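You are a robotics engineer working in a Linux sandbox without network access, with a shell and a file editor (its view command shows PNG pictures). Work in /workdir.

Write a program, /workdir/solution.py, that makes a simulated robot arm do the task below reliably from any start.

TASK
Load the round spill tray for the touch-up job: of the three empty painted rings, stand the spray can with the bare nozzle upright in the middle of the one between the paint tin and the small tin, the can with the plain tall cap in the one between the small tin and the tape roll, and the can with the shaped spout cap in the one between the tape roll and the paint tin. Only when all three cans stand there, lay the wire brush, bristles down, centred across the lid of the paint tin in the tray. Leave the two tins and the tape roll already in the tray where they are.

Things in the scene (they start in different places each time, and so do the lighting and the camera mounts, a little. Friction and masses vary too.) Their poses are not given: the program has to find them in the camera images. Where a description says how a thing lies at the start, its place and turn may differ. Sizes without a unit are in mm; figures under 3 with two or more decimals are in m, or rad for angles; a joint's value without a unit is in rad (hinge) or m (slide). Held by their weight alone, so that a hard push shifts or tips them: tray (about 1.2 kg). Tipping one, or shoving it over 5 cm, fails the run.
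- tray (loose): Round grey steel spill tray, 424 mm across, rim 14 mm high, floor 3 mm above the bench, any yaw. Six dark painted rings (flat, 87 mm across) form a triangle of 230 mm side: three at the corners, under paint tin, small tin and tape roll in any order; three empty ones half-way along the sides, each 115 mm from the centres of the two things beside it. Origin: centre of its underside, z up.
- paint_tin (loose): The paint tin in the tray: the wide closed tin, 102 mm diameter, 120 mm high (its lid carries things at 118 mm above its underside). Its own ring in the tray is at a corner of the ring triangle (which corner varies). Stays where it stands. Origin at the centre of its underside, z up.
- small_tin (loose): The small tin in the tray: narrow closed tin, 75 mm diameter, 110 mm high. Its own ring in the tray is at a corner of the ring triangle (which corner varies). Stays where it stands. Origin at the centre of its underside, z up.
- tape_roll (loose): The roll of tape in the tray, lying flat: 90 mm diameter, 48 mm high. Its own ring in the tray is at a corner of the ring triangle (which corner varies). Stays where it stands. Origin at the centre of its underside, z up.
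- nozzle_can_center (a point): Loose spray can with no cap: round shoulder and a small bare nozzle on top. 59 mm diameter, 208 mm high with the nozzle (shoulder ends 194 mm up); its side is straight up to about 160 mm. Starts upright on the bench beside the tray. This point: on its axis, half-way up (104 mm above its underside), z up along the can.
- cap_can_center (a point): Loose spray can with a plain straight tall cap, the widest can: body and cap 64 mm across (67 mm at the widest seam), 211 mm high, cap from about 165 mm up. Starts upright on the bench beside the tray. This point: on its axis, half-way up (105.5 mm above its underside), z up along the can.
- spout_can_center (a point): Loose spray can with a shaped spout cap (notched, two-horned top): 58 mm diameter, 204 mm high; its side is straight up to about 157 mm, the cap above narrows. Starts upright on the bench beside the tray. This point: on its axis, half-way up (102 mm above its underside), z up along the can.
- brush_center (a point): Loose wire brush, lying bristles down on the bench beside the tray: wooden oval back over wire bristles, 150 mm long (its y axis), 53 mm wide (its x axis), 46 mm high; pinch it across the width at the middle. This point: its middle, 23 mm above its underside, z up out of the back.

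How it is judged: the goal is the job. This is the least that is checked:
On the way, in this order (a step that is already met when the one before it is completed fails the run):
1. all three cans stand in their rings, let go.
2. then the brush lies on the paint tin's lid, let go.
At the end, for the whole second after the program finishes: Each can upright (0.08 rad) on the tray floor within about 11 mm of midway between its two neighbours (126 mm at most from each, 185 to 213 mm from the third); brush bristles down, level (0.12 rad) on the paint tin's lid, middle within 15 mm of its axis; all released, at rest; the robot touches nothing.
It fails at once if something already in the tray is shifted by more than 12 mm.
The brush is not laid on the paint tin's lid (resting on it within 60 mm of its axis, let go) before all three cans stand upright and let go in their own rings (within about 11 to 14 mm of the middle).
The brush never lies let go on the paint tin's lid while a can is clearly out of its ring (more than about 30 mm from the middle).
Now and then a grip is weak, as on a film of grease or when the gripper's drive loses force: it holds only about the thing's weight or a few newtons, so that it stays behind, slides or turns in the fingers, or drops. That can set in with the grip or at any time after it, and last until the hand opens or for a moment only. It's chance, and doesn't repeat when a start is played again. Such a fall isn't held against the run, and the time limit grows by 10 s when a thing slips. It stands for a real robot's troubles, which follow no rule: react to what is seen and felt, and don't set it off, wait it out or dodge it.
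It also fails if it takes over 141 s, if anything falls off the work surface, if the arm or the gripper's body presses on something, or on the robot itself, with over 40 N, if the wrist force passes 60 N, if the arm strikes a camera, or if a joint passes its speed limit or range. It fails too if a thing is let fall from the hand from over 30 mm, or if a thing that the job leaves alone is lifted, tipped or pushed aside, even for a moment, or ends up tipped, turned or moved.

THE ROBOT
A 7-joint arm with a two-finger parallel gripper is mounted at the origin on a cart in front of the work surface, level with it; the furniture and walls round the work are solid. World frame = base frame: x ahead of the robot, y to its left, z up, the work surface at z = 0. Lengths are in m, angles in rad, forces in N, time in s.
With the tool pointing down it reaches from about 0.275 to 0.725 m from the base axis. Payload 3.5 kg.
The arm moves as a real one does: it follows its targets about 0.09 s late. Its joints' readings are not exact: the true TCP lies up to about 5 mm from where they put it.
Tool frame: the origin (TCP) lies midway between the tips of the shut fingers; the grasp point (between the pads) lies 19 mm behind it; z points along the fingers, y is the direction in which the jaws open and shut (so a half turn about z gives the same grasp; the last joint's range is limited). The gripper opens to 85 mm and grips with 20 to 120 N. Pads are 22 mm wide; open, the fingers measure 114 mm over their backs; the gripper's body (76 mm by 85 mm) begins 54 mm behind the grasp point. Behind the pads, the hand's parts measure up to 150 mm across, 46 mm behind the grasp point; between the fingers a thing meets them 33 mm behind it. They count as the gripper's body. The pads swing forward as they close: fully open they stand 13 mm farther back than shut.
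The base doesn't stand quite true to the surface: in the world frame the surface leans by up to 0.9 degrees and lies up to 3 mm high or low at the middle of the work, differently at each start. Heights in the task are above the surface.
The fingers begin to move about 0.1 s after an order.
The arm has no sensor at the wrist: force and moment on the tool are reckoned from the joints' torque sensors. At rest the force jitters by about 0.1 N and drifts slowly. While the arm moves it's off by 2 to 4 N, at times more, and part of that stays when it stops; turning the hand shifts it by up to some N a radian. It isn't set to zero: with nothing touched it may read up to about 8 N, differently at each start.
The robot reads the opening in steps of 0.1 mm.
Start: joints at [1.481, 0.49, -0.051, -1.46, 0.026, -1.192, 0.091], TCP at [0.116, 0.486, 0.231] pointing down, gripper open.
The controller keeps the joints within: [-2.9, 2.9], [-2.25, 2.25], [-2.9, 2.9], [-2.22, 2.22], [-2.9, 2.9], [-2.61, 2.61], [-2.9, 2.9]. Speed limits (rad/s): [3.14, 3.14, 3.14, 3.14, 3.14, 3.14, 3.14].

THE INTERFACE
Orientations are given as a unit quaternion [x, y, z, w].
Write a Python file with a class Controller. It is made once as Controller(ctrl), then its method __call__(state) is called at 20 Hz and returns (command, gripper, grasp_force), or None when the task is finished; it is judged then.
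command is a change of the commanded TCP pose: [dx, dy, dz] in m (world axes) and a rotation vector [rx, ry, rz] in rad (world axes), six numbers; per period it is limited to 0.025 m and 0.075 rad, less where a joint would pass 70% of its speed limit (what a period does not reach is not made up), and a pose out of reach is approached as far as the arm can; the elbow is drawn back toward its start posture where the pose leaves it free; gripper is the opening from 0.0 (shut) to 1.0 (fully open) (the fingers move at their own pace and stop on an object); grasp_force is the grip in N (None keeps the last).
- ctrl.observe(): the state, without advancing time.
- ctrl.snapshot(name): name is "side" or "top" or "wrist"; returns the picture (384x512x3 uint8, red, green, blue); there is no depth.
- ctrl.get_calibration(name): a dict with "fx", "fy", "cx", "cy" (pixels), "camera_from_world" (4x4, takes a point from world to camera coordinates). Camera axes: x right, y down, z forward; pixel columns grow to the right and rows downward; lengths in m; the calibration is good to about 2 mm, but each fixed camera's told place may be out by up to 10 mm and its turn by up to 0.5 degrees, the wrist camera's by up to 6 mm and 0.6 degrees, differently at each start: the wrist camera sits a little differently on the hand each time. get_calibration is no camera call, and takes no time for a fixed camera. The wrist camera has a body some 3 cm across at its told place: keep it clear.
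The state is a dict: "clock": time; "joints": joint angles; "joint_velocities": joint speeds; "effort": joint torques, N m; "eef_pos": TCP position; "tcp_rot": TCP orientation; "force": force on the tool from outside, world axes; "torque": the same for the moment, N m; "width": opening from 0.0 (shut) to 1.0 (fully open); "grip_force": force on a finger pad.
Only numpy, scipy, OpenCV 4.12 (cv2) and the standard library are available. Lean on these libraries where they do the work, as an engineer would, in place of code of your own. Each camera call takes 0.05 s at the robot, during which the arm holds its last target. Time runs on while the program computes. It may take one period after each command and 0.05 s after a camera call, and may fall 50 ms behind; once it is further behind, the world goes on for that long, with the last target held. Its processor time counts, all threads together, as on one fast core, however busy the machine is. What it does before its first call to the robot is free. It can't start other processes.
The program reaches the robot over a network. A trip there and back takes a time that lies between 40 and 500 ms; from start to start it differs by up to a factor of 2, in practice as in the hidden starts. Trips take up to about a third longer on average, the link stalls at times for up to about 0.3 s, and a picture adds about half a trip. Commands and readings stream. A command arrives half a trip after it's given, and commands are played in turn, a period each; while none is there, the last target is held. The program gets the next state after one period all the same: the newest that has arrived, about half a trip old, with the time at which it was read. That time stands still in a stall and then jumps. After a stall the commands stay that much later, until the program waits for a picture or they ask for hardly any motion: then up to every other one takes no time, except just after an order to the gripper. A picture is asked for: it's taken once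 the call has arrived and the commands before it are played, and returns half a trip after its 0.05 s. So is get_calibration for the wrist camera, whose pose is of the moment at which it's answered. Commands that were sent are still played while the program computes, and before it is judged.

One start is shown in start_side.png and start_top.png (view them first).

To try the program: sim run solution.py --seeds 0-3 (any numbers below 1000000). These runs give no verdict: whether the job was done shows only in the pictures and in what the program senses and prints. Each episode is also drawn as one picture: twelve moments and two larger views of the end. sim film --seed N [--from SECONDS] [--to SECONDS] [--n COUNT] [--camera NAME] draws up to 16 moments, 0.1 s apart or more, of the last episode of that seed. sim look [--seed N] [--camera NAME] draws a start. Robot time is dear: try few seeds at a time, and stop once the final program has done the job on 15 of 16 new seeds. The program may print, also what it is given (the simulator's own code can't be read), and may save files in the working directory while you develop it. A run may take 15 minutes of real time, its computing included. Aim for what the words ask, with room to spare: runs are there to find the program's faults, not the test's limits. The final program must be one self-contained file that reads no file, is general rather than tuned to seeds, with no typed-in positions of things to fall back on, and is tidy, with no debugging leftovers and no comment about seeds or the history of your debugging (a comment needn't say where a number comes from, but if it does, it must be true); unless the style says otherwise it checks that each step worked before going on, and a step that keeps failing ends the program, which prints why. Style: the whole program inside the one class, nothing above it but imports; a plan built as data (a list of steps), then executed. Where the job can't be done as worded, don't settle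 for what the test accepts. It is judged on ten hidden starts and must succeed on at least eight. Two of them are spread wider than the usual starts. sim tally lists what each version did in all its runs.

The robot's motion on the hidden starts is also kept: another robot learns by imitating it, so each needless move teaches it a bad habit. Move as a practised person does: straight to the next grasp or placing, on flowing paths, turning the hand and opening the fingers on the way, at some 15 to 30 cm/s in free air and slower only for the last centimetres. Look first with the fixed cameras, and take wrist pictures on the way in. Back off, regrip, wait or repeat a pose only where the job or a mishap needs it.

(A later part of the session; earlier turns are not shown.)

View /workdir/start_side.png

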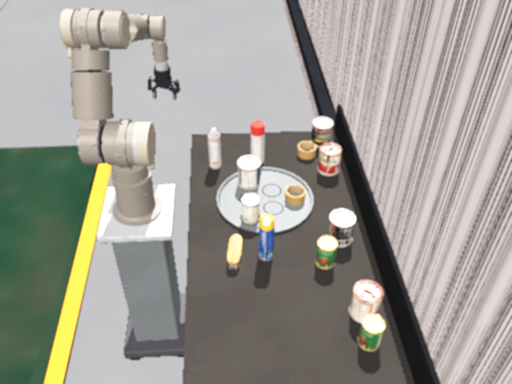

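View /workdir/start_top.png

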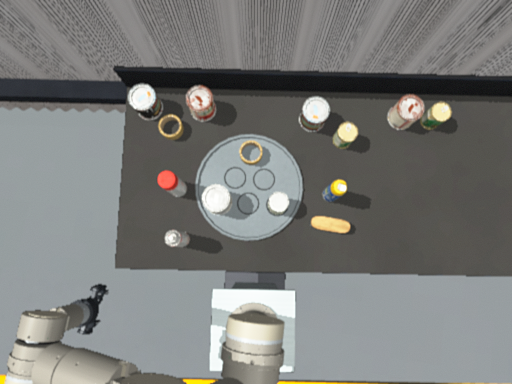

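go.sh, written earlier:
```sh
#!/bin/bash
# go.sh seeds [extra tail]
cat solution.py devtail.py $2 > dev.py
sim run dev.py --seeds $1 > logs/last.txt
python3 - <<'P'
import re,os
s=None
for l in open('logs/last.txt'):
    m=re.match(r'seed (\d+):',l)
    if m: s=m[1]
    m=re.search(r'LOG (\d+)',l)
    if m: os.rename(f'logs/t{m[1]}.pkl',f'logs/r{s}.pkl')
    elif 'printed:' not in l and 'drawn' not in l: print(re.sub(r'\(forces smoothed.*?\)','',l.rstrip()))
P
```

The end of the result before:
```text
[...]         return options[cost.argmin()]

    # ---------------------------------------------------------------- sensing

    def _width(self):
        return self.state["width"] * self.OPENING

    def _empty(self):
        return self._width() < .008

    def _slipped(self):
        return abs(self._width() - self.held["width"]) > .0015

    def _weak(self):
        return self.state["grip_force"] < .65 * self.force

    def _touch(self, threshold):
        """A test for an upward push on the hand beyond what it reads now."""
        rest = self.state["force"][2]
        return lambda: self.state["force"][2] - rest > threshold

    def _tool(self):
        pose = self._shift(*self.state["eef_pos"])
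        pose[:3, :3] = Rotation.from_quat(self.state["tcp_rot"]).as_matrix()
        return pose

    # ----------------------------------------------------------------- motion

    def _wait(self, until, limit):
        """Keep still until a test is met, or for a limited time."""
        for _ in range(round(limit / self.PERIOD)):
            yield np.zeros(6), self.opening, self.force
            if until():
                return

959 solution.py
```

```bash
cd /workdir && sed -n 1,480p solution.py
```

```bash
cd /workdir && sed -n 481,960p solution.py
```

```bash
cd /workdir && cat go.sh devtail.py ed.py; sim tally
```

```text
import itertools
from collections import Counter, deque

import cv2
import numpy as np
from scipy.ndimage import gaussian_filter1d, maximum_filter1d
from scipy.optimize import least_squares
from scipy.spatial.transform import Rotation


class Controller:
    """Stands three spray cans in their rings, then lays the brush on the paint tin.

    Lengths are in m.  A thing's pose is a 4x4 matrix at the centre of its underside.
    A hand pose is (x, y, z, yaw, pitch); pitch turns the hand about its jaw axis.
    """

    class Mishap(Exception):
        """A step did not work."""

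    PERIOD = .05
    MAX_FAILURES = 5

    RING_BETWEEN = {"nozzle": ("paint", "small"), "cap": ("small", "tape"), "spout": ("tape", "paint")}
    TOLERANCE = {"nozzle": .007, "cap": .007, "spout": .007, "brush": .009}
    # Each can's colour changes to its mark at about MARK_HEIGHT; the brush's mark is its wooden back.
    MARK = {"cap": "red", "spout": "yellow", "brush": "tan", "nozzle": "red"}
    MARK_HEIGHT = .167
    # Outlines as (height, radius) circles.
    PROFILE = {"nozzle": [(0, .0293), (.174, .028), (.194, .014), (.208, .007)],
               "cap": [(0, .032), (.165, .032), (.211, .0302)],
               "spout": [(0, .029), (.164, .029), (.196, .0255), (.204, .014)],
               "paint": [(0, .051), (.12, .051)],
               "small": [(0, .0375), (.11, .0375)],
               "tape": [(0, .045), (.048, .045)]}
    WIDTH = {"nozzle": .059, "cap": .064, "spout": .058, "brush": .053}
    GRIP_HEIGHT = {"nozzle": .148, "cap": .17, "spout": .151, "brush": .012}   # of the TCP
    TRAY_RADIUS, TRAY_RIM, TRAY_FLOOR, LID_HEIGHT = .212, .014, .003, .118
    RING_OFFSET, RING_EDGES = .115 / np.sqrt(3), (.0391, .0435)

    # Balls (x, y, z, radius) in the tool frame that cover the open hand, its camera and the wrist.
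    HAND = np.array([[0, .049, -.022, .013], [0, -.049, -.022, .013], [0, .054, -.075, .023],
                     [0, -.054, -.075, .023], [0, 0, -.115, .043], [.067, -.019, -.141, .022],
                     [0, 0, -.2, .05], [0, 0, -.27, .06], [0, 0, -.361, .1]])
    # Edges of the right half of the open hand, as the wrist camera sees them (dark side on the right).
    HAND_EDGES = np.array([[[-.007, .0426, -.0132], [.007, .0426, -.0132]],
                           [[-.011, .0426, -.028], [-.011, .0426, -.018]],
                           [[.011, .0438, -.018], [.011, .0438, -.046]],
                           [[.010, .007, -.0726], [.010, .0135, -.0726]],
                           [[.010, .0153, -.0729], [.010, .0153, -.0738]]])
    OPENING, GRIP_FORCE, FIRM_FORCE = .085, 25., 60.
    SHOULDER, UPPER_ARM, FOREARM, HAND_LENGTH, STRETCH = .345, .4166, .3312, .361, .738

    FAST, CARRY, NEAR, CREEP = .27, .22, .12, .01      # speeds, m/s
    TURN_RATE = 1.2
    ANY_HEIGHT = .05    # how far a thing can slide before it leaves the fingers
    HOVER, LIFT, SKIM, MARGIN = .24, .045, .028, .025

    CELL = .004
    GRID = np.stack(np.meshgrid(np.arange(.1, .95, CELL), np.arange(-.8, .8, CELL), indexing="ij"), -1)

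    def __init__(self, ctrl):
        cv2.setNumThreads(1)
        self.ctrl = ctrl
        self.state = None
        self.opening, self.force = 1., self.GRIP_FORCE
        self.hand = self.attitude = self.home = self.retreat = None
        self.poses, self.cameras, self.first_look = {}, {}, {}
        self.clutter = self.bench_level = self.edge_distance = None
        self.anchored = False
        self.held = None
        self.placed, self.lost = set(), set()
        self.plan = deque()
        self.routine = self._run()

    def __call__(self, state):
        self.state = state
        return next(self.routine, None)

    # ------------------------------------------------------------------ plan

    def _run(self):
        try:
            self._find_everything()
        except self.Mishap as why:
            print(f"Stopped before moving: {why}")
            return
        self._build_plan()
        failures = Counter()
        while self.plan:
            action, name = self.plan.popleft()
            try:
                yield from getattr(self, "_" + action)(name)
            except self.Mishap as why:
                failures[name] += 1
                print(f"{self.state['clock']:.1f} s, {action} {name}: {why}")
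                if self.opening < 1:
                    yield from self._let_go(name)
                if failures[name] >= self.MAX_FAILURES:
                    print(f"Stopped: the {name} failed {failures[name]} times, last because {why}.")
                    return
                self._build_plan()
        print("Done: the three cans stand in their rings and the brush lies on the paint tin.")

    def _build_plan(self):
        """List the steps that are still to do, as (action, thing), from what is known now."""
        cans = [name for name in self.RING_BETWEEN if name not in self.placed]
        steps = [("search", name) for name in self.lost][:1]
        steps += [(action, name) for name in cans if self._fallen(name) for action in ("pick", "set_aside")]
        order = min(itertools.permutations(cans), key=self._order_cost)
        steps += [(action, name) for name in (*order, "brush") if name not in self.placed
                  for action in ("pick", "place")]
        self.plan = deque(steps)

    def _order_cost(self, order):
        """Length of the job's paths when the cans go in this order."""
        poses, here, cost = dict(self.poses), self.hand[:2], 0.
        for name in order:
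            start, goal = poses.pop(name), self._goal(name)
            load = np.array([[0, 0, self.GRIP_HEIGHT[name] - .032, .032]])
            ends = [np.r_[p[:3, 3] + [0, 0, self.GRIP_HEIGHT[name] + self.SKIM], 0, 0] for p in (start, goal)]
            obstacles = self._obstacles(poses)
            blocked = self._room(ends[1][None], load, obstacles)[0] < 0
            cost += np.linalg.norm(start[:2, 3] - here) + self._route(*ends, load, obstacles)[1] + 10 * blocked
            poses[name], here = goal, goal[:2, 3]
        return cost + np.linalg.norm(self.poses["brush"][:2, 3] - here)

    def _goal(self, name):
        """Where a thing belongs."""
        goal = self.poses["paint"].copy()
        if name == "brush":
            return goal @ self._shift(0, 0, self.LID_HEIGHT)
        goal[:3, 3] = np.mean([self.poses[n][:3, 3] for n in self.RING_BETWEEN[name]], 0)
        return goal

    def _fallen(self, name):
        return self.poses[name][2, 2] < .8

    def _in_place(self, name):
        offset = self.poses[name][:3, 3] - self._goal(name)[:3, 3]
        return (np.hypot(*offset[:2]) < self.TOLERANCE[name] and abs(offset[2]) < .01
                and self.poses[name][2, 2] > .99)

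    # ----------------------------------------------------------------- steps

    def _pick(self, name):
        """Come in above a thing, measure it with the wrist camera, go down and grip it."""
        hover = np.r_[self._middle(name)[:2], self._hover_height(name), self._hover_yaw(name), 0]
        yield from self._travel(hover, self.HAND, self._obstacles(self.poses), self.FAST)
        self._locate(name, self._wrist_view())
        if self._in_place(name):
            self.placed.add(name)
            return self._build_plan()

        grasp = self._grasp_pose(name)
        above = self._backed_off(grasp, .25 * grasp[2] + .75 * self.hand[2])
        if (yield from self._move([(above, self.NEAR), (grasp, self.NEAR)], self._touch(10.))):
            yield self._yield_to_contact()
            self.retreat = above
            raise self.Mishap("the hand met something on the way down")

        self.force = self.FIRM_FORCE if self._fallen(name) else self.GRIP_FORCE
        self.opening = 0.
        yield from self._wait(lambda: self.state["grip_force"] > .7 * self.force or self._empty(), 1.2)
        cues, _ = self._wrist_view()
        if not -.009 < self._width() - self.WIDTH[name] < .002 or self._weak():
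            raise self.Mishap(f"no sound grip: {self._width() * 1000:.0f} mm, {self.state['grip_force']:.0f} N")
        self.held = {"width": self._width(), "shaken": False, "pose": np.linalg.inv(self._tool()) @ self.poses[name]}
        self.held["seat"] = self._seat(name, cues)

    def _place(self, name):
        """Carry the held thing to its goal, measure the tray there, set it down and check it."""
        obstacles = self._obstacles(self.poses, name)
        yaws = self._natural_yaw(self._goal(name)[:3, 3]) + np.arange(-16, 17) * np.pi / 24
        options = [self._release_pose(self._goal(name)[:3, 3], yaw, 0) for yaw in yaws]
        down = self._best_pose(options, self._load(name), self._obstacles(self.poses, name, "tray", "paint"))
        yield from self._carry(name, down + [0, 0, self.SKIM, 0, 0], obstacles)

        picked = self.poses[name][:3, 3]
        view = self._wrist_view()
        self._locate_tray(view)
        slid = abs(self.held["seat"] - self._seat(name, view[0]))
        shaken = self.held["shaken"] or slid > .004 or abs(self._width() - self.held["width"]) > .0006
        down = self._release_pose(self._goal(name)[:3, 3], down[3], 0)
        if name != "brush":
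            down[2] += np.clip(picked[2] - self._floor(picked), -.005, .005) / 2
        yield from self._lower(down, self.ANY_HEIGHT if shaken else slid)
        self.poses[name] = self._goal(name) @ self._shift(0, 0, 0, 0, 0, self._heading_in_tray(name))
        yield from self._let_go(name)

        if name == "brush":
            yield from self._move([(self.retreat, self.FAST)])
            self.retreat = None
            self._locate(name, self._wrist_view())
        else:
            self._locate_mark(name, self._wrist_view())
            if not self._in_place(name):
                yield from self._wait(lambda: False, .5)    # it may still be rocking
                self._locate_mark(name, self._wrist_view())
        if not self._in_place(name):
            raise self.Mishap("it did not end up where it belongs")
        self.placed.add(name)

    def _set_aside(self, name):
        """Put a fallen can down on a free spot: upright if the grip allows that, else lying ready for such a grip."""
        axis = self.held["pose"][:3, 2]
        standing = self.hand[4] != 0
        pitch = np.arctan2(-axis[0], -axis[2]) if standing else 0.
        side = np.sign(self.hand[3] - np.arctan2(self.hand[1], self.hand[0]))
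        reach = np.linalg.norm(self.GRID, axis=-1)
        spots = self.GRID[::6, ::6][((reach > .43) & (reach < .62) & (self.edge_distance > .12))[::6, ::6]]
        height = (self._attitude(0, pitch) @ self.held["pose"][:3, 3])[2]
        height = (0 if standing else self.WIDTH[name] / 2) - height
        options = np.array([[x, y, self._ground([x, y]) + height, np.arctan2(y, x) + side * np.pi / 2, pitch]
                            for x, y in spots])
        obstacles = self._obstacles(self.poses, name)
        room = self._room(options, self._load(name), obstacles)
        down = options[np.argmax(np.minimum(room, .07) - .05 * np.linalg.norm(spots - self.hand[:2], axis=1))]
        yield from self._carry(name, down + [0, 0, self.SKIM, 0, 0], obstacles)
        yield from self._lower(down, .02 if standing else .005)
        self.poses[name] = self._tool() @ self.held["pose"]
        if standing:
            self.poses[name] = self._resting(name, self.poses[name])
        yield from self._let_go(name)
        yield from self._wait(lambda: not standing, 1.5)    # a can that was just stood up rocks for a while
        self._build_plan()

    def _search(self, _):
        """Take the arm out of the fixed cameras' way and find whatever is not where it was."""
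        yield from self._travel(self.home, self.HAND, self._obstacles(self.poses), self.FAST)
        cues = {key: self._features(self.ctrl.snapshot(key)) for key in ("top", "side")}
        news = {key: self._news(key, cues[key]) for key in cues}
        self.lost |= {name for name in self.MARK if not self._still_there(name, news)}
        self.placed -= self.lost
        for name in self.MARK:
            if name in self.lost:
                self._find_again(name, cues["top"], news)
                self.lost.remove(name)
        self._build_plan()

    # --------------------------------------------------------- parts of steps

    def _carry(self, name, goal, obstacles):
        """Carry the held thing to a hand pose.  If it slips, stop and put it down where that is safe."""
        start = self.hand.copy()
        self.retreat = self.hand + [0, 0, self.LIFT, 0, 0]
        trouble = lambda: self._slipped() or self._weak()
        while (yield from self._travel(goal, self._load(name), obstacles, self.CARRY, trouble)):
            felt, fell_from = self._tool(), self.state["eef_pos"][2] - start[2]
            yield from self._wait(self._empty, .5)
            pose = felt @ self.held["pose"]
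            if self._empty():
                self.poses[name] = pose if self._fallen(name) else self._resting(name, pose)
                if fell_from > .06 or self._fallen(name):
                    self.lost.add(name)
                yield from self._move([(self._backed_off(self.hand, self._hover_height(name)), self.NEAR)])
                raise self.Mishap("it slipped out of the fingers")
            rest = self._resting(name, pose)
            if self._fallen(name) or self._clear_spot(name, rest):
                # Back to where it began to slip, in case it stands on the floor and was dragged.
                floor = rest[2, 3] + (self.WIDTH[name] / 2 if pose[2, 2] < .7 else 0)
                down = np.r_[felt[:2, 3], felt[2, 3] - pose[2, 3] + floor, self.hand[3:]]
                yield from self._move([(np.r_[down[:2], self.hand[2:]], self.NEAR)])
                yield from self._lower(down, self.ANY_HEIGHT)
                self.poses[name] = self._shift(0, 0, floor - pose[2, 3]) @ pose if pose[2, 2] < .7 else rest
                raise self.Mishap("it slipped in the fingers")
            # Nowhere to put it: carry on, with room below for as far as it can have slid.
            self.held.update(width=self._width(), shaken=True)
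            self.retreat = self._backed_off(self.hand, start[2] + self.LIFT) + [0, 0, self.SKIM, 0, 0]
            goal = goal + [0, 0, self.SKIM, 0, 0]
            obstacles = obstacles + [0, 0, 0, self.SKIM]
            trouble = self._slipped

    def _lower(self, down, doubt):
        """Lower the held thing onto the floor, creeping over the stretch in which it may touch."""
        legs = [(down + [0, 0, doubt + height, 0, 0], speed) for height, speed in
                ((.015, self.NEAR), (.003, self.NEAR / 2)) if down[2] + doubt + height < self.hand[2]]
        creep = [(down - [0, 0, .001, 0, 0], self.CREEP * (1 if doubt < .02 else 1.5))]
        touched = self._touch(5.)
        if (yield from self._move(legs + creep, lambda: touched() or (legs and self._slipped()))):
            if not touched():
                yield from self._move(creep, lambda: touched() or self._empty())
            yield self._yield_to_contact()

    def _let_go(self, name):
        """Open the fingers; the next move will begin by drawing them back clear of the thing."""
        self.opening, self.held = 1., None
        yield from self._wait(lambda: self._width() > self.WIDTH[name] + .008, 1.5)
        self.retreat = self._backed_off(self.hand, self._hover_height(name))

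    def _middle(self, name):
        return (self.poses[name] @ [0, 0, .023 if name == "brush" else .104, 1])[:3]

    def _hover_height(self, name):
        """TCP height from which the wrist camera sees all of a thing and the fingers are clear of it."""
        return self.poses[name][2, 3] + (.11 if name == "brush" else .14 if self._fallen(name) else self.HOVER)

    def _hover_yaw(self, name):
        if not self._fallen(name):
            return self._grasp_pose(name)[3]
        pose = self.poses[name]
        yaws = np.arctan2(pose[1, 2], pose[0, 2]) + np.pi * np.arange(-2, 3)
        options = [np.r_[self._middle(name)[:2], self.HOVER, yaw, 0] for yaw in yaws]
        return self._best_pose(options, self.HAND, self._obstacles(self.poses))[3]

    def _backed_off(self, pose, height):
        """A hand pose drawn back along the fingers to at least this height."""
        along = self._attitude(*pose[3:])[:, 2]
        return pose + np.r_[along * max(0, height - pose[2]) / along[2], 0, 0]

    def _ground(self, point):
        """Height of the bench at a point: the tray's underside lies in its plane."""
        tray = self.poses["tray"]
        return tray[2, 3] - tray[:2, 2] @ (point[:2] - tray[:2, 3])

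    def _floor(self, point):
        """Height of the bench, the tray's floor or a tin's lid, whichever is uppermost at a point."""
        tops = [self._ground(point)]
        for name, radius, height in (("tray", self.TRAY_RADIUS, self.TRAY_FLOOR), ("paint", .051, self.LID_HEIGHT),
                                     ("small", .0375, .11)):
            if np.linalg.norm(point[:2] - self.poses[name][:2, 3]) < radius:
                tops.append(self._ground(point) + height + self.TRAY_FLOOR * (name != "tray"))
        return max(tops)

    def _resting(self, name, pose):
        """The pose of a thing after it has come straight down, upright, from this one."""
        yaw = np.arctan2(pose[1, 0], pose[0, 0]) if name == "brush" else 0.
        return self._shift(*pose[:2, 3], self._floor(pose[:3, 3]), 0, 0, yaw)

    def _clear_spot(self, name, pose):
        """Whether a thing could rest there without meeting the tray's rim or another thing."""
        balls = self._balls(name, pose)
        others = self._obstacles(self.poses, name, "tray")
        gaps = np.linalg.norm(balls[:, None, :2] - others[:, :2], axis=-1) - others[:, 2]
        to_rim = np.abs(np.linalg.norm(balls[:, :2] - self.poses["tray"][:2, 3], axis=1) - self.TRAY_RADIUS + .004)
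        return min(gaps.min(), to_rim.min()) > self.WIDTH[name] / 2 + .008

    def _heading_in_tray(self, name):
        """The held thing's turn about the vertical, counted in the frame of its goal."""
        pose = np.linalg.inv(self._goal(name)) @ self._tool() @ self.held["pose"]
        return np.arctan2(pose[1, 0], pose[0, 0])

    def _grasp_pose(self, name):
        pose, obstacles = self.poses[name], self._obstacles(self.poses, name)
        if self._fallen(name):
            return self._fallen_grasp_pose(pose, obstacles)
        point = (pose @ [0, 0, self.GRIP_HEIGHT[name], 1])[:3]
        if name == "brush":
            yaws = np.arctan2(pose[1, 1], pose[0, 1]) + np.pi * np.arange(-2, 3)
        else:
            yaws = self._natural_yaw(point) + np.arange(-12, 13) * np.pi / 24
        return self._best_pose([np.r_[point, yaw, 0] for yaw in yaws], self.HAND, obstacles)

    def _fallen_grasp_pose(self, pose, obstacles):
        """A grip that leans 45 degrees toward the can's head, so that it can be stood up; else one from above."""
        head, turns = np.arctan2(pose[1, 2], pose[0, 2]), np.arange(-2, 3)
        point = (pose @ [0, 0, .14, 1])[:3] - [0, 0, .012]
        leaning = self._best_pose([np.r_[point, head + k * np.pi, (-1.) ** k * np.pi / 4] for k in turns],
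                                  self.HAND, obstacles)
        lean, elbow = self._stretch(leaning)
        crosswise = abs(np.sin(head - np.arctan2(point[1], point[0]))) > .7
        if crosswise and lean == 0 and elbow < 1.9 and self._room(leaning[None], self.HAND, obstacles)[0] > .008:
            return leaning
        for along in (.1, .075, .125, .05, .15, .025):
            point = (pose @ [0, 0, along, 1])[:3] - [0, 0, .014]
            upright = self._best_pose([np.r_[point, head + k * np.pi, 0] for k in turns], self.HAND, obstacles)
            if self._room(upright[None], self.HAND, obstacles)[0] > .003:
                return upright
        raise self.Mishap("it lies where the fingers cannot get round it")

    def _release_pose(self, point, yaw, pitch):
        """Hand pose that sets the held thing's underside on a point."""
        return np.r_[point - self._attitude(yaw, pitch) @ self.held["pose"][:3, 3], yaw, pitch]

    def _natural_yaw(self, point):
        """The yaw the hand arrives with if the last joint keeps still."""
        return self.hand[3] + np.arctan2(point[1], point[0]) - np.arctan2(self.hand[1], self.hand[0])

    def _best_pose(self, options, balls, obstacles):
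        """The hand pose that best combines room around the hand with little turning."""
        options = np.array(options)
        room = self._room(options, balls, obstacles)
        twist = np.abs(options[:, 3] - np.arctan2(options[:, 1], options[:, 0]))
        cost = (120 * np.maximum(0, .022 - room) + np.abs(options[:, 3] - self._natural_yaw(options[0]))
                + .4 * twist + 100 * (twist > 2.4))
        return options[cost.argmin()]

    # ---------------------------------------------------------------- sensing

    def _width(self):
        return self.state["width"] * self.OPENING

    def _empty(self):
        return self._width() < .008

    def _slipped(self):
        return abs(self._width() - self.held["width"]) > .0015

    def _weak(self):
        return self.state["grip_force"] < .65 * self.force

    def _touch(self, threshold):
        """A test for an upward push on the hand beyond what it reads now."""
        rest = self.state["force"][2]
        return lambda: self.state["force"][2] - rest > threshold

    def _tool(self):
        pose = self._shift(*self.state["eef_pos"])
        pose[:3, :3] = Rotation.from_quat(self.state["tcp_rot"]).as_matrix()
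        return pose

    # ----------------------------------------------------------------- motion

    def _wait(self, until, limit):
        """Keep still until a test is met, or for a limited time."""
        for _ in range(round(limit / self.PERIOD)):
            yield np.zeros(6), self.opening, self.force
            if until():
                return

    def _yield_to_contact(self):
        """A command that takes back the depth ordered beyond where the hand was stopped."""
        back = np.clip(self.state["eef_pos"][2] - self.hand[2], 0, .025)
        self.hand = self.hand + [0, 0, back, 0, 0]
        return np.array([0, 0, back, 0, 0, 0]), self.opening, self.force

    def _travel(self, goal, balls, obstacles, speed, stop=None):
        """Draw back from the present spot, then go to a hand pose round or over what is in the way."""
        start, self.retreat = self.hand if self.retreat is None else self.retreat, None
        path = self._route(start, goal, balls, obstacles)[0]
        legs = [(start, self.NEAR if self.held else .75 * speed)] + [(pose, speed) for pose in path[1:]]
        return (yield from self._move(legs, stop))

    def _move(self, legs, stop=None):
        """Flow through (hand pose, speed) legs.  Returns True if stop() cut the move short."""
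        points, speeds = [self.hand], []
        for goal, speed in legs:
            count = int(np.linalg.norm(goal[:3] - points[-1][:3]) / .01) + 1
            points += list(np.linspace(points[-1], goal, count + 1)[1:])
            speeds += [speed] * count
        points = np.array(points)
        lean, elbow = self._stretch(points)
        steps = np.diff(points, axis=0)
        turns = np.maximum(np.linalg.norm(steps[:, 3:], axis=1), np.abs(np.diff(elbow)))
        times = np.r_[0, np.cumsum(np.maximum(np.linalg.norm(steps[:, :3], axis=1) / speeds,
                                              turns / self.TURN_RATE) + 1e-6)]
        window = np.hanning(11)[1:-1]
        ticks = np.arange(1 - len(window), times[-1] / self.PERIOD + len(window)) * self.PERIOD
        samples = np.transpose([np.convolve(np.interp(ticks, times, channel), window / window.sum(), "valid")
                                for channel in np.c_[points, lean].T])
        for *pose, lean in samples[1:]:
            if stop and stop():
                return True
            pose = np.array(pose)
            across = np.array([pose[1], -pose[0], 0]) / np.hypot(*pose[:2])
            attitude = Rotation.from_rotvec(lean * across).as_matrix() @ self._attitude(*pose[3:])
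            command = np.r_[pose[:3] - self.hand[:3], Rotation.from_matrix(attitude @ self.attitude.T).as_rotvec()]
            self.hand, self.attitude = pose, attitude
            yield command, self.opening, self.force
        return False

    def _stretch(self, poses):
        """Outward lean of the hand that keeps each pose within reach, and the elbow's angle there."""
        wrist = poses[..., :3] - self.HAND_LENGTH * self._attitude(poses[..., 3], poses[..., 4])[..., 2]
        out, up = np.hypot(wrist[..., 0], wrist[..., 1]), wrist[..., 2] - self.SHOULDER
        lean = np.maximum(0, out - np.sqrt(np.maximum(self.STRETCH ** 2 - up ** 2, 0))) / self.HAND_LENGTH
        span = np.minimum(np.hypot(out, up), self.STRETCH)
        cosine = (span ** 2 - self.UPPER_ARM ** 2 - self.FOREARM ** 2) / (2 * self.UPPER_ARM * self.FOREARM)
        return lean, np.arccos(np.clip(cosine, -1, 1))

    def _route(self, start, goal, balls, obstacles):
        """The cheapest of some gently bowed paths, each lifted as far as it needs; and its cost."""
        share = np.linspace(0, 1, 25)
        side = np.array([start[1] - goal[1], goal[0] - start[0]])
        skews = (share, share ** .6, share ** 1.7)
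        bows = np.array([size * np.sin(np.pi * skew) for size in np.linspace(-.24, .24, 9) for skew in skews])
        paths = np.tile(np.linspace(start, goal, len(share)), (len(bows), 1, 1))
        paths[..., :2] += bows[..., None] * side
        paths[..., 3:] = start[3:] + np.minimum(1, share / .85)[:, None] * (goal - start)[3:]
        paths[..., :2] *= np.maximum(1, min(.32, np.hypot(*start[:2]), np.hypot(*goal[:2]))
```

```text
                                     / np.linalg.norm(paths[..., :2], axis=-1, keepdims=True))
        bench = [0, 0, 2, self._ground(goal)]
        gaps, lifts = self._gaps(paths, balls, np.r_[obstacles, [bench]])
        # What is already close at either end only has to get no closer.
        ends = gaps[0, [0, -1]]
        margin = np.minimum(self.MARGIN, np.where(ends > 0, .8 * ends, np.inf).min(0))
        needed = np.where(gaps < margin, lifts + self.MARGIN, -np.inf).max((2, 3))
        needed[:, [0, -1]] = -np.inf
        height = np.maximum(paths[..., 2], maximum_filter1d(needed, 3, axis=1))
        first, middle, last = np.ix_(share, share, share)
        weight = (middle - first) / np.maximum(last - first, 1e-9)
        chords = height[:, :, None, None] * (1 - weight) + height[:, None, None, :] * weight
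        paths[..., 2] = np.where((first <= middle) & (middle <= last), chords, -np.inf).max((1, 3))
        paths = np.concatenate([np.tile(start, (len(bows), 1, 1)), paths, np.tile(goal, (len(bows), 1, 1))], 1)
        cost = (np.linalg.norm(np.diff(paths[..., :3], axis=1), axis=-1).sum(1) + paths[..., 2].max(1)
                + self._stretch(paths)[0].max(1) + .05 * np.abs(bows).max(1))
        return paths[cost.argmin()], cost.min()

    def _gaps(self, poses, balls, obstacles):
        """For each hand pose, ball and obstacle: the level gap, and the TCP height that just clears its top."""
        offsets = np.einsum("...ij,bj->...bi", self._attitude(poses[..., 3], poses[..., 4]), balls[:, :3])
        x, y = (poses[..., None, i] + offsets[..., i] for i in (0, 1))
        gaps = np.hypot(x[..., None] - obstacles[:, 0], y[..., None] - obstacles[:, 1])
        return (gaps - balls[:, 3, None] - obstacles[:, 2],
                obstacles[:, 3] + (balls[:, 3] - offsets[..., 2])[..., None])

    def _room(self, poses, balls, obstacles):
        """For each hand pose, the least room beside or above any obstacle."""
        gaps, lifts = self._gaps(poses, balls, obstacles)
        return np.maximum(gaps, poses[:, 2, None, None] - lifts).min((1, 2))

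    def _obstacles(self, poses, *without):
        """Upright cylinders (x, y, radius, top) that cover the things on the bench."""
        rows = [[x, y, radius, .15] for x, y, radius in self.clutter]
        for name, pose in poses.items():
            if name in without:
                continue
            if name == "tray":
                rows.append([*pose[:2, 3], self.TRAY_RADIUS, pose[2, 3] + self.TRAY_RIM])
            elif name in self.PROFILE and pose[2, 2] > .9:
                rows.append([*pose[:2, 3], self.PROFILE[name][0][1], pose[2, 3] + self.PROFILE[name][-1][0]])
            else:
                balls = self._balls(name, pose)
                rows += np.c_[balls[:, [0, 1, 3]], balls[:, 2] + balls[:, 3]].tolist()
        return np.array(rows)

    def _balls(self, name, pose):
        """Balls (x, y, z, radius) that cover a can or the brush."""
        radius = self.WIDTH[name] / 2
        centres = ([[0, y, .023] for y in (-.05, 0, .05)] if name == "brush"
                   else [[0, 0, z] for z in np.linspace(radius, .21 - radius, 4)])
        return np.c_[self._apply(pose, np.array(centres)), [radius] * len(centres)]

    def _load(self, name):
        """Balls in the tool frame that cover the hand and the thing it holds."""
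        return np.r_[self.HAND, self._balls(name, self.held["pose"])]

    # --------------------------------------------------------------- geometry

    @staticmethod
    def _attitude(yaw, pitch):
        """Rotation matrix of the hand: pointing down, pitched about the jaw axis, then yawed."""
        cy, sy, cp, sp = np.broadcast_arrays(np.cos(yaw), np.sin(yaw), np.cos(pitch), np.sin(pitch))
        rows = [[cy * cp, sy, -cy * sp], [sy * cp, -cy, -sy * sp], [-sp, 0 * sp, -cp]]
        return np.moveaxis(np.array(rows), (0, 1), (-2, -1))

    @staticmethod
    def _shift(x, y, z, *turn):
        """4x4 transform from a translation and an optional rotation vector."""
        pose = np.eye(4)
        pose[:3, 3] = x, y, z
        if turn:
            pose[:3, :3] = cv2.Rodrigues(np.array(turn, float))[0]
        return pose

    @staticmethod
    def _apply(matrix, points):
        return points @ matrix[:3, :3].T + matrix[:3, 3]

    def _project(self, camera, points):
        points = self._apply(camera, points)
        return points[..., :2] / points[..., 2:]

    @staticmethod
    def _circle(radius, z, count=32, centre=(0, 0)):
        angles = np.arange(count) * 2 * np.pi / count
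        return np.c_[centre[0] + radius * np.cos(angles), centre[1] + radius * np.sin(angles), [z] * count]

    def _surface(self, name):
        """Points whose convex hull is the thing's visible shape."""
        if name != "brush":
            return np.concatenate([self._circle(radius, z) for z, radius in self.PROFILE[name]])
        x, y, _ = self._circle(1, 0, 48).T
        oval = np.c_[.026 * np.sign(x) * np.abs(x) ** .74, .0753 * np.sign(y) * np.abs(y) ** .48]
        return np.concatenate([np.c_[oval, [z] * len(oval)] for z in (.03, .042)])

    def _outline(self, name, camera):
        """Short edges (pairs of points on the thing) round its silhouette, light side inwards."""
        points = self._surface(name)
        pixels = self._project(camera, points).astype(np.float32)
        hull = cv2.convexHull(pixels, clockwise=True, returnPoints=False)[:, 0]
        hull = np.r_[hull, hull[0]]
        run = np.r_[0, np.cumsum(np.linalg.norm(np.diff(pixels[hull], axis=0), axis=1))]
        at = np.linspace(0, run[-1], 72, endpoint=False)[:, None] + [0, .5]
        return np.stack([np.interp(at, run, axis) for axis in points[hull].T], -1)

    def _mark_edges(self, name, camera):
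        """Short edges along the side of a thing's mark that faces the camera, marked side light."""
        if name == "brush":
            return self._outline(name, camera)
        eye = np.linalg.inv(camera)[:3, 3]
        angles = np.arctan2(eye[1], eye[0]) + np.linspace(-.9, .9, 30)[:, None] + [0, .02]
        radius = self.PROFILE[name][0][1]
        return np.stack([radius * np.cos(angles), radius * np.sin(angles), 0 * angles + self.MARK_HEIGHT], -1)

    def _tray_edges(self):
        """Short edges along the rim and both sides of the three painted rings."""
        def arcs(radius, z, count, centre, light_inside):
            points = self._circle(radius, z, 8 * count, centre)
            return np.stack([points[::8], points[1::8]][::1 if light_inside else -1], 1)

        edges = [arcs(self.TRAY_RADIUS - .001, self.TRAY_RIM, 53, (0, 0), True)]
        for centre in self._circle(self.RING_OFFSET, 0, 3):
            edges += [arcs(radius, self.TRAY_FLOOR, 24, centre, inner)
                      for radius, inner in zip(self.RING_EDGES, (True, False))]
        return np.concatenate(edges)

    # ----------------------------------------------------------------- vision

    @staticmethod
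    def _camera_matrix(calibration):
        lens = np.eye(4)
        lens[[0, 1, 0, 1], [0, 1, 2, 2]] = [calibration[key] for key in ("fx", "fy", "cx", "cy")]
        return lens, np.array(calibration["camera_from_world"])

    @staticmethod
    def _sample(image, pixels):
        flat = pixels.reshape(-1, pixels.shape[-2], 2).astype(np.float32)
        return cv2.remap(image, flat, None, cv2.INTER_LINEAR,
                         borderMode=cv2.BORDER_REPLICATE).reshape(pixels.shape[:-1])

    @staticmethod
    def _features(picture):
        """Per-pixel colour cues; 'vivid' is high for whatever is lighter or more colourful than the bench."""
        red, green, blue = cv2.split(picture.astype(np.float32) / 255)
        high, low = np.maximum(np.maximum(red, green), blue), np.minimum(np.minimum(red, green), blue)
        cues = {"white": 2 * low - high,
                "red": (red - np.maximum(green, blue)) / (red + .1) - np.abs(green - blue),
                "yellow": (np.minimum(red, green) - blue) / (high + .1),
                "blue": (blue - red) / (high + .1),
                "tan": np.minimum(red, green) - blue - .03}
        return {"vivid": 2 * high - low, **{key: np.clip(cue, 0, 1) for key, cue in cues.items()}}

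    def _wrist_view(self):
        """Cues and camera matrix of a wrist picture.  The arm is at rest, so its reading becomes the hand's place."""
        for _ in range(4):
            picture = self.ctrl.snapshot("wrist")
            self.state = self.ctrl.observe()
            if np.abs(self.state["joint_velocities"]).max() < .08:
                break
        self.hand = np.r_[self.state["eef_pos"], self.hand[3:]]
        return self._features(picture), self.cameras["wrist"] @ np.linalg.inv(self._tool())

    def _fit(self, image, camera, edges, spread, search=(0, 0, 0), step=.002, spans=(4, 2), signed=True):
        """Move a model so that its edges lie on the picture's edges (if signed: only those dark on their right).

        spread holds the prior deviations of the three shifts and three turns, search the half-widths of a
        first grid search over shifts.  Returns the motion (4x4, in the model's frame) and which edges fit.
        """
        points, spread = edges.mean(1), np.array(spread)
        along = self._project(camera, edges[:, 1]) - self._project(camera, edges[:, 0])
        normals = along[:, ::-1] * [1, -1] / np.linalg.norm(along, axis=1, keepdims=True)
        image = cv2.GaussianBlur(image, (0, 0), .7)

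        axes = [step * np.arange(-round(half / step), round(half / step) + 1) for half in search]
        shifts = np.stack(np.meshgrid(*axes), -1).reshape(-1, 3)
        pixels = self._project(camera, points + shifts[:, None])
        light, dark = (self._sample(image, pixels + side * normals) for side in (2, -2))
        sense = np.positive if signed else np.abs
        score = np.clip(sense(light - dark) / (light + dark + .1), -.05, .2).mean(1)
        motion = np.r_[shifts[score.argmax()], 0, 0, 0] / spread

        def place(scaled):
            return self._project(camera @ self._shift(*(scaled * spread)), points)

        for span in spans:
            offsets = np.arange(-span - 2, span + 2.1, .25)
            pixels = place(motion)
            profiles = self._sample(image, pixels[:, None] + offsets[:, None] * normals[:, None])
            slopes = sense(gaussian_filter1d(profiles, 2, axis=1, order=1))[:, 8:-8]
            peak = slopes.argmax(1)
            found = ((slopes.max(1) > .006 * (profiles.mean(1) + .2)) & (peak > 0) & (peak < slopes.shape[1] - 1)
                     & (np.abs(pixels - [256, 192]) < [250, 186]).all(1))
            targets = pixels + offsets[8:-8][peak, None] * normals

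            def misses(scaled):
                return ((place(scaled) - targets) * normals).sum(1)

            def residuals(scaled):
                miss = misses(scaled)[found] / .7
                return np.r_[np.sign(miss) * np.sqrt(np.log1p(miss ** 2)), scaled]

            motion = least_squares(residuals, motion, method="lm", ftol=1e-3).x
        return self._shift(*(motion * spread)), found & (np.abs(misses(motion)) < 1.5)

    def _calibrate_wrist(self, picture, calibration):
        """Find how the wrist camera really sits from where it sees the open hand."""
        lens, told = self._camera_matrix(calibration)
        mount = told @ self._tool()
        long_edges = np.r_[self.HAND_EDGES, self.HAND_EDGES[:, ::-1] * [1, -1, 1]]
        points = self._apply(mount, np.linspace(long_edges[:, 0], long_edges[:, 1], 9))
        edges = np.stack([points[:-1], points[1:]], 2).reshape(-1, 2, 3)
        motion, fits = self._fit(picture.mean(2, dtype=np.float32) / 255, lens, edges, [.003] * 3 + [.005] * 3,
                                 (.007, .007, .005), .001, (4, 3, 2))
        self.cameras["wrist"] = lens @ (motion if fits.mean() > .6 else np.eye(4)) @ mount

    def _layer(self, image, camera, z):
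        """The picture as a map of the level plane at height z."""
        (x, y), (rows, columns) = self.GRID[0, 0], self.GRID.shape[:2]
        plane = np.array([[0, self.CELL, x], [self.CELL, 0, y], [0, 0, z], [0, 0, 1]])
        return cv2.warpPerspective(image, camera[:3] @ plane, (columns, rows),
                                   flags=cv2.INTER_LINEAR | cv2.WARP_INVERSE_MAP)

    def _band(self, layer, inner, outer):
        """Mean of a map over an annulus round every cell."""
        reach = int(outer / self.CELL) + 1
        radius = np.hypot(*np.mgrid[-reach:reach + 1, -reach:reach + 1]) * self.CELL
        kernel = ((radius >= inner) & (radius <= outer)).astype(np.float32)
        return cv2.filter2D(layer, -1, kernel / kernel.sum())

    def _peak(self, score, allowed=True):
        score = np.where(allowed, score, -np.inf)
        return self.GRID[np.unravel_index(score.argmax(), score.shape)], score.max()

    def _distance_to(self, name):
        return np.linalg.norm(self.GRID - self.poses[name][:2, 3], axis=-1)

    def _silhouettes(self, names, camera, grow):
        """Mask of the pixels that these things cover, grown by some pixels."""
        mask = np.zeros((384, 512), np.uint8)
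        for name in names:
            points = self._circle(self.TRAY_RADIUS, .007) if name == "tray" else self._surface(name)
            pixels = self._project(camera @ self.poses[name], points)
            cv2.fillConvexPoly(mask, cv2.convexHull(pixels.round().astype(np.int32)), 1)
        return cv2.dilate(mask, np.ones((2 * grow + 1,) * 2, np.uint8)) > 0

    def _find_everything(self):
        """The first look: find all things with the fixed cameras and calibrate the wrist camera."""
        cues = {}
        for name in ("top", "side"):
            cues[name] = self._features(self.ctrl.snapshot(name))
            self.cameras[name] = np.matmul(*self._camera_matrix(self.ctrl.get_calibration(name)))
        picture, calibration = self.ctrl.snapshot("wrist"), self.ctrl.get_calibration("wrist")
        self.state = self.ctrl.observe()
        self._calibrate_wrist(picture, calibration)
        tool = self._tool()
        self.hand = np.r_[tool[:3, 3], np.arctan2(tool[1, 0], tool[0, 0]), 0]
        self.attitude = self._attitude(*self.hand[3:])
        self.home = np.r_[self.hand[:2], self.HOVER, self.hand[3:]]

        self._find_tray(cues["top"])
        motion, _ = self._fit(cues["side"]["vivid"], self.cameras["side"] @ self.poses["tray"], self._tray_edges(),
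                              [.02, .02, 1e-5, 1e-5, 1e-5, .01], (.04, .06, 0), .004)
        self.cameras["side"] = self.cameras["side"] @ self.poses["tray"] @ motion @ np.linalg.inv(self.poses["tray"])
        self._find_bench(cues["top"])
        self._find_loose_things(cues)
        self._find_clutter(cues["top"])
        self.first_look = {key: (cues[key]["vivid"], self._silhouettes(self.MARK, self.cameras[key], 3))
                           for key in cues}

    def _find_tray(self, cues):
        camera = self.cameras["top"]
        layer = self._layer(cues["white"], camera, self.TRAY_RIM)
        centre, contrast = self._peak(self._band(layer, .17, .208) - self._band(layer, .216, .24))
        lines = cv2.morphologyEx(cues["vivid"], cv2.MORPH_BLACKHAT, np.ones((5, 5), np.uint8))
        edges = self._tray_edges()
        on_rings = edges[edges[:, 0, 2] < self.TRAY_RIM, 0]
        tray = max((self._shift(*centre, 0, 0, 0, yaw) for yaw in np.radians(np.arange(0, 120, 2))),
                   key=lambda pose: self._sample(lines, self._project(camera @ pose, on_rings)).mean())
        motion, fits = self._fit(cues["vivid"], camera @ tray, edges, [.005, .005, 1e-5, 1e-5, 1e-5, .05],
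                                 spans=(2, 2))
        if contrast < .1 or fits.mean() < .4:
            raise self.Mishap("the tray and its rings are not to be seen")
        self.poses["tray"] = tray = tray @ motion

        corners = [tray @ self._shift(-x, -y, self.TRAY_FLOOR) for x, y, _ in self._circle(2 * self.RING_OFFSET, 0, 3)]
        for name, cue, radius, z in (("tape", "tan", .041, .045), ("paint", "white", .045, .118),
                                     ("small", "white", .03, .11)):
            rim = self._circle(radius, z)
            scores = [self._sample(cues[cue], self._project(camera @ pose, rim)).mean() for pose in corners]
            self.poses[name] = corners.pop(int(np.argmax(scores)))

    def _find_bench(self, cues):
        """The bench top: the rows and columns of the map that are largely as dark as the tray's surroundings."""
        layer = self._layer(cues["vivid"], self.cameras["top"], 0)
        from_tray = self._distance_to("tray")
        self.bench_level = np.median(layer[np.abs(from_tray - .25) < .03])
        alike = (layer < 1.45 * self.bench_level) | (from_tray < self.TRAY_RADIUS)
        bench = np.zeros(alike.shape, np.uint8)
        rows, columns = (np.flatnonzero(alike.mean(axis) > .4) for axis in (1, 0))
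        bench[rows[0]:rows[-1], columns[0]:columns[-1]] = 1
        self.edge_distance = cv2.distanceTransform(bench, cv2.DIST_L2, 3) * self.CELL

    def _find_loose_things(self, cues):
        top = self.cameras["top"]
        allowed = ((self._distance_to("tray") > self.TRAY_RADIUS + .015) & (self.edge_distance > .01)
                   & (np.linalg.norm(self.GRID, axis=-1) < .76))

        def disc(cue, z, inner, outer):
            layer = self._layer(cues["top"][cue], top, z)
            return self._band(layer, inner, outer) - self._band(layer, outer + .01, outer + .022)

        def slim_and_white():
            """White in both pictures from foot to head, and no wider than a can."""
            score = 1
            for key, heights, shape in (("top", (.12, .18), cv2.getStructuringElement(cv2.MORPH_ELLIPSE, (21, 21))),
                                        ("side", (.02, .07, .12, .17), np.ones((1, 21), np.uint8))):
                filled = [cv2.morphologyEx(np.minimum(cues[key][cue], ceiling), cv2.MORPH_CLOSE, np.ones((5, 5)))
                          for cue, ceiling in (("white", 1.), ("vivid", .9))]
                slim = np.minimum(*(cv2.morphologyEx(image, cv2.MORPH_TOPHAT, shape) for image in filled))
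                slim[self._silhouettes(["cap", "spout", "brush"], self.cameras[key], 1)] = 0
                layers = [self._layer(np.minimum(slim, .35) / .35, self.cameras[key], z) for z in heights]
                score = score * (self._band(np.mean(layers, 0), 0, .026) + .1 * (key == "side"))
            return score

        def stand(name, score):
            place, strength = self._peak(score, allowed)
            if strength < .08:
                raise self.Mishap(f"the {name} can is not to be seen")
            self.poses[name] = self._shift(*place, 0)
            allowed[self._distance_to(name) < .06] = False

        stand("cap", disc("red", .205, 0, .029))
        stand("spout", disc("yellow", .18, .012, .027) + disc("blue", .06, 0, .025))
        self._find_brush(np.where(self._silhouettes(["cap", "spout"], top, 1), 0, cues["top"]["tan"]), allowed)
        stand("nozzle", slim_and_white())

    def _find_brush(self, tan, allowed):
        layer = self._layer(np.minimum(tan, .2) / .2, self.cameras["top"], .04)
        place, yaw, strength = self._find_bar(layer, .14, .04, allowed)
        if strength < .4:
            raise self.Mishap("the brush is not to be seen")
        self.poses["brush"] = self._shift(*place, self._floor(place), 0, 0, yaw - np.pi / 2)

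    def _find_bar(self, layer, length, width, allowed):
        """Centre, direction and contrast of the bar of this size that stands out best in a map."""
        reach = int(length / 2 / self.CELL) + 6
        x, y = np.mgrid[-reach:reach + 1, -reach:reach + 1] * self.CELL
        found = []
        for yaw in np.arange(18) * np.pi / 18:
            along, across = x * np.cos(yaw) + y * np.sin(yaw), y * np.cos(yaw) - x * np.sin(yaw)
            outside = np.hypot(np.maximum(0, np.abs(along) - (length - width) / 2), across) - width / 2
            core, edge = outside < 0, (outside > .008) & (outside < .02)
            place, strength = self._peak(cv2.filter2D(layer, -1, core / core.sum() - edge / edge.sum()), allowed)
            found.append((place, yaw, strength))
        return max(found, key=lambda item: item[2])

    def _find_clutter(self, cues):
        """Circles round whatever else stands on the bench."""
        camera = self.cameras["top"]
        odd = (cues["vivid"] > 1.7 * self.bench_level) & ~self._silhouettes(self.poses, camera, 4)
        mask = self._layer(odd.astype(np.uint8), camera, .11) * (self.edge_distance > .05)
        mask = cv2.morphologyEx(mask, cv2.MORPH_OPEN, np.ones((2, 2), np.uint8))
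        contours, _ = cv2.findContours(mask, cv2.RETR_EXTERNAL, cv2.CHAIN_APPROX_NONE)
        circles = [cv2.minEnclosingCircle(self.GRID[c[:, 0, 1], c[:, 0, 0]].astype(np.float32)) for c in contours]
        self.clutter = np.array([[*centre, radius] for centre, radius in circles if .03 < radius < .12]).reshape(-1, 3)

    def _news(self, key, cues):
        """How much each pixel of a fixed camera differs from the scene without the loose things (0 to 1)."""
        before, loose = self.first_look[key]
        before = cv2.inpaint(np.uint8(before * 127), loose.astype(np.uint8), 3, cv2.INPAINT_TELEA) / np.float32(127)
        now = cues["vivid"] * np.median(before) / np.median(cues["vivid"])
        lighter = now - np.maximum(before, 1.3 * self.bench_level)
        darker = (before - now) * self._silhouettes(["tray"], self.cameras[key], 0)
        return np.maximum(np.clip((lighter - .04) / .1, 0, 1), np.clip((darker - .04) / .2, 0, .5)).astype(np.float32)

    def _still_there(self, name, news):
        """Whether a fixed camera still shows something where the thing's top should be."""
        top = self._circle(.018, .04 if name == "brush" else .18)
        seen = [self._sample(news[key], self._project(self.cameras[key] @ self.poses[name], top)).mean()
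                for key in news]
        return min(seen[:1] if name == "brush" else seen) > .15

    def _find_again(self, name, cues, news):
        """Find a thing anywhere on the bench or in the tray; a can may be standing or lying."""
        top, allowed = self.cameras["top"], self.edge_distance > 0
        known = [other for other in self.MARK if other not in self.lost]
        news = {key: news[key] * ~self._silhouettes(known, self.cameras[key], 2) for key in news}
        mark = cues[self.MARK[name]] * (news["top"] > .2)
        if name == "brush":
            return self._find_brush(mark, allowed)
        head = None
        if name != "nozzle":
            head, _ = self._peak(self._band(self._layer(mark, top, .04), 0, .025), allowed)
            allowed = allowed & (np.linalg.norm(self.GRID - head, axis=-1) < .11)

        upright = np.minimum(self._layer(news["top"], top, .18), self._layer(news["side"], self.cameras["side"], .15))
        place, _ = self._peak(self._band(upright, 0, .026), allowed)
        standing = self._shift(*place, self._floor(place))
        place, yaw, _ = self._find_bar(self._layer(news["top"], top, .03), .2, .055, allowed)
        if head is not None and (head - place) @ [np.cos(yaw), np.sin(yaw)] < 0:
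            yaw += np.pi
        lying = (self._shift(*place, self._floor(place) + self.WIDTH[name] / 2, 0, 0, yaw)
                 @ self._shift(-.104, 0, 0, 0, np.pi / 2, 0))

        def contrast(pose):
            self.poses[name] = pose
            masks = [(news[key], *(self._silhouettes([name], self.cameras[key], grow) for grow in (0, 2, 5)))
                     for key in news]
            return sum(image[core].mean() - image[outer & ~inner].mean() for image, core, inner, outer in masks)

        self.poses[name] = max(standing, lying, key=contrast)

    def _anchor(self, name, pose):
        """Move the whole scene, fixed cameras included, so that one thing lies where the wrist camera saw it."""
        change = pose @ np.linalg.inv(self.poses[name])
        self.poses = {key: change @ old for key, old in self.poses.items()}
        self.clutter[:, :2] = self._apply(change, self.clutter * [1, 1, 0])[:, :2]
        for key in ("top", "side"):
            self.cameras[key] = self.cameras[key] @ np.linalg.inv(change)

    def _locate_tray(self, view):
        """Refine the tray's pose from as much of its rings and rim as the wrist camera sees."""
        cues, camera = view
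        tray, edges = self.poses["tray"], self._tray_edges()
        hidden = self._silhouettes(self.PROFILE, camera, 2).astype(np.float32)
        edges = edges[self._sample(hidden, self._project(camera @ tray, edges[:, 0])) == 0]
        motion, fits = self._fit(cues["vivid"], camera @ tray, edges, [.006, .006, .004, .004, .004, .01],
                                 (.016, .016, 0))
        if fits.sum() >= 30:
            self._anchor("tray", tray @ motion)

    def _measure(self, name, pose, view, reach):
        """Fit the outline of a thing that is near this pose.  Returns the share that fits, and the better pose."""
        cues, camera = view
        fallen = pose[2, 2] < .8
        middle = self._shift(*(pose @ [0, 0, .104 * fallen, 1])[:3])
        edges = self._apply(np.linalg.inv(middle) @ pose, self._outline(name, camera @ pose))
        by_tray = np.linalg.norm((middle - self.poses["tray"])[:2, 3]) < self.TRAY_RADIUS + .1 * fallen
        cue = "tan" if by_tray and name == "brush" else "vivid"
        height, tilt, turn = (.004, .04, .2) if fallen else (.001, 1e-4, .2 if name == "brush" else 1e-4)
        motion, fits = self._fit(cues[cue], camera @ middle, edges, [.02, .02, height, tilt, tilt, turn],
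                                 (reach, reach, 0), spans=(8, 5, 2) if turn > .1 else (6, 3, 2),
                                 signed=cue == "tan" or not by_tray)
        return fits.mean(), middle @ motion @ np.linalg.inv(middle) @ pose

    def _locate(self, name, view):
        """Measure a thing below the hand.  The first one also ties the fixed cameras to the arm."""
        if not self.anchored:
            share, pose = self._measure(name, self.poses[name], view, .034)
            if share > .45:
                self._anchor(name, pose)
                self._locate_tray(view)
                self.anchored = True
        guesses = [self.poses[name]]
        if name == "nozzle" and self._fallen(name):
            guesses.append(guesses[0] @ self._shift(0, 0, .208, np.pi, 0, 0))
        share, pose = max((self._measure(name, guess, view, .026) for guess in guesses), key=lambda item: item[0])
        if share < .45:
            self.lost.add(name)
            raise self.Mishap("the wrist camera does not find it there")
        self.poses[name] = pose

    def _locate_mark(self, name, view):
        """Measure a can that stands between the open fingers."""
        cues, camera = view
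        camera = camera @ self.poses[name]
        motion, fits = self._fit(cues[self.MARK[name]], camera, self._mark_edges(name, camera),
                                 [.005, .005] + [1e-5] * 4, (.014, .014, 0), .001)
        if fits.mean() < .4:
            raise self.Mishap("it is not seen standing between the fingers")
        self.poses[name] = self.poses[name] @ motion

    def _seat(self, name, cues):
        """How high the held thing's mark sits in the hand; it sinks when the thing slides."""
        camera = self.cameras["wrist"] @ self.held["pose"]
        motion, _ = self._fit(cues[self.MARK[name]], camera, self._mark_edges(name, camera),
                              [1e-5, 1e-5, .03, 1e-5, 1e-5, 1e-5], (0, 0, .03), .001)
        return motion[2, 3]
```

```text
#!/bin/bash
# go.sh seeds [extra tail]
cat solution.py devtail.py $2 > dev.py
sim run dev.py --seeds $1 > logs/last.txt
python3 - <<'P'
import re,os
s=None
for l in open('logs/last.txt'):
    m=re.match(r'seed (\d+):',l)
    if m: s=m[1]
    m=re.search(r'LOG (\d+)',l)
    if m: os.rename(f'logs/t{m[1]}.pkl',f'logs/r{s}.pkl')
    elif 'printed:' not in l and 'drawn' not in l: print(re.sub(r'\(forces smoothed.*?\)','',l.rstrip()))
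P

import pickle as _pk, zlib as _z
_Base = Controller
class _Tap:
    def __init__(s, c, o): s.c, s.o = c, o
    def snapshot(s, n):
        im = s.c.snapshot(n); o = s.o
        o.pics.append(dict(cam=n, im=im, st=s.c.observe(), poses={k: v.copy() for k, v in o.poses.items()}, cams=dict(o.cameras), held=dict(o.held) if o.held else None, step=o.step_, k=len(o.log)))
        return im
    def __getattr__(s, a): return getattr(s.c, a)
class Controller(_Base):
    def __init__(s, c):
        s.pics, s.log, s.fitlog, s.step_ = [], [], [], None
        _Base.__init__(s, _Tap(c, s))
    def _pick(s, n):
        s.step_ = ('pick', n); yield from _Base._pick(s, n)
    def _place(s, n):
        s.step_ = ('place', n); yield from _Base._place(s, n)
    def _fit(s, image, camera, edges, *a, **k):
        m, f = _Base._fit(s, image, camera, edges, *a, **k)
        s.fitlog.append((len(s.pics) - 1, s._project(camera @ m, edges.mean(1)), f, m)); return m, f
    def __call__(s, st):
        try:
            r = _Base.__call__(s, st)
        except Exception:
            import traceback; print(traceback.format_exc()[-900:]); r = None
        s.log.append((st, getattr(s, 'hand', None), s.opening, s.step_))
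        if r is None:
            s.step_ = ('end', '')
            for n in ('top', 'side'): s.ctrl.snapshot(n)
            tag = '%05d' % (_z.crc32(s.pics[0]['im'].tobytes()) % 100000)
            _pk.dump(dict(pics=s.pics, log=s.log, fits=s.fitlog, bench=(s.bench_level, s.edge_distance, s.clutter)), open('/workdir/logs/t%s.pkl' % tag, 'wb')); print('LOG', tag)
        return r
    def _search(s, n):
        s.step_ = ('search', n); yield from _Base._search(s, n)
        print('  found', {k: (np.round(s._middle(k), 3).tolist(), np.round(s.poses[k][:3, 2], 1).tolist()) for k in s.MARK if k not in s.placed})
    def _set_aside(s, n):
        s.step_ = ('aside', n); print('  aside', n, np.round(s.hand, 2)); yield from _Base._set_aside(s, n)
    def _lower(s, down, doubt):
        yield from _Base._lower(s, down, doubt); s.info = 'doubt %.1f dz %.1f' % (doubt * 1000, (s.state['eef_pos'][2] - down[2]) * 1000)
    def _in_place(s, n):
        r = _Base._in_place(s, n)
        if s.step_[0] == 'place' or r: print('   ', n, getattr(s, 'info', ''), 'off', np.round((s.poses[n] - s._goal(n))[:3, 3] * 1000, 1), 'fit %.2f' % s.fitlog[-1][2].mean())
        return r
s=open('solution.py').read()
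def rep(a,b,new):
    global s
    i=s.index(a);j=s.index(b,i);s=s[:i]+new+s[j:]
def r1(a,b):
    global s
    assert s.count(a)==1,(a,s.count(a))
    s=s.replace(a,b)
def save(): open('solution.py','w').write(s)
version 1, probe.py: 44 runs, on seeds 0-43; peak wrist force 0 N, highest fall 0 mm, largest shift of a thing to be left alone 0 mm
version 2, exp1.py: 2 runs, on seeds 0-1; peak wrist force 2 N, highest fall 0 mm, largest shift of a thing to be left alone 0 mm
version 3, dev.py: 2 runs, on seeds 0-1; peak wrist force 38 N, highest fall 0 mm, largest shift of a thing to be left alone 0 mm
version 4, dev.py: 12 runs, on seeds 1-12; peak wrist force 61 N, highest fall 0 mm, largest shift of a thing to be left alone 0 mm
version 5, dev.py: 12 runs, on seeds 13-24; peak wrist force 39 N, highest fall 0 mm, largest shift of a thing to be left alone 0 mm
version 6, dev.py: 4 runs, on seeds 25-28; peak wrist force 21 N, highest fall 0 mm, largest shift of a thing to be left alone 0 mm
version 7, dev.py: 4 runs, on seeds 0-3; peak wrist force 19 N, highest fall 42 mm, largest shift of a thing to be left alone 0 mm
version 8, dev.py: 4 runs, on seeds 4-7; peak wrist force 50 N, highest fall 18 mm, largest shift of a thing to be left alone 1 mm
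version 9, dev.py: 4 runs, on seeds 8-11; peak wrist force 62 N, highest fall 2 mm, largest shift of a thing to be left alone 36 mm
The program as it stands hasn't run.
```

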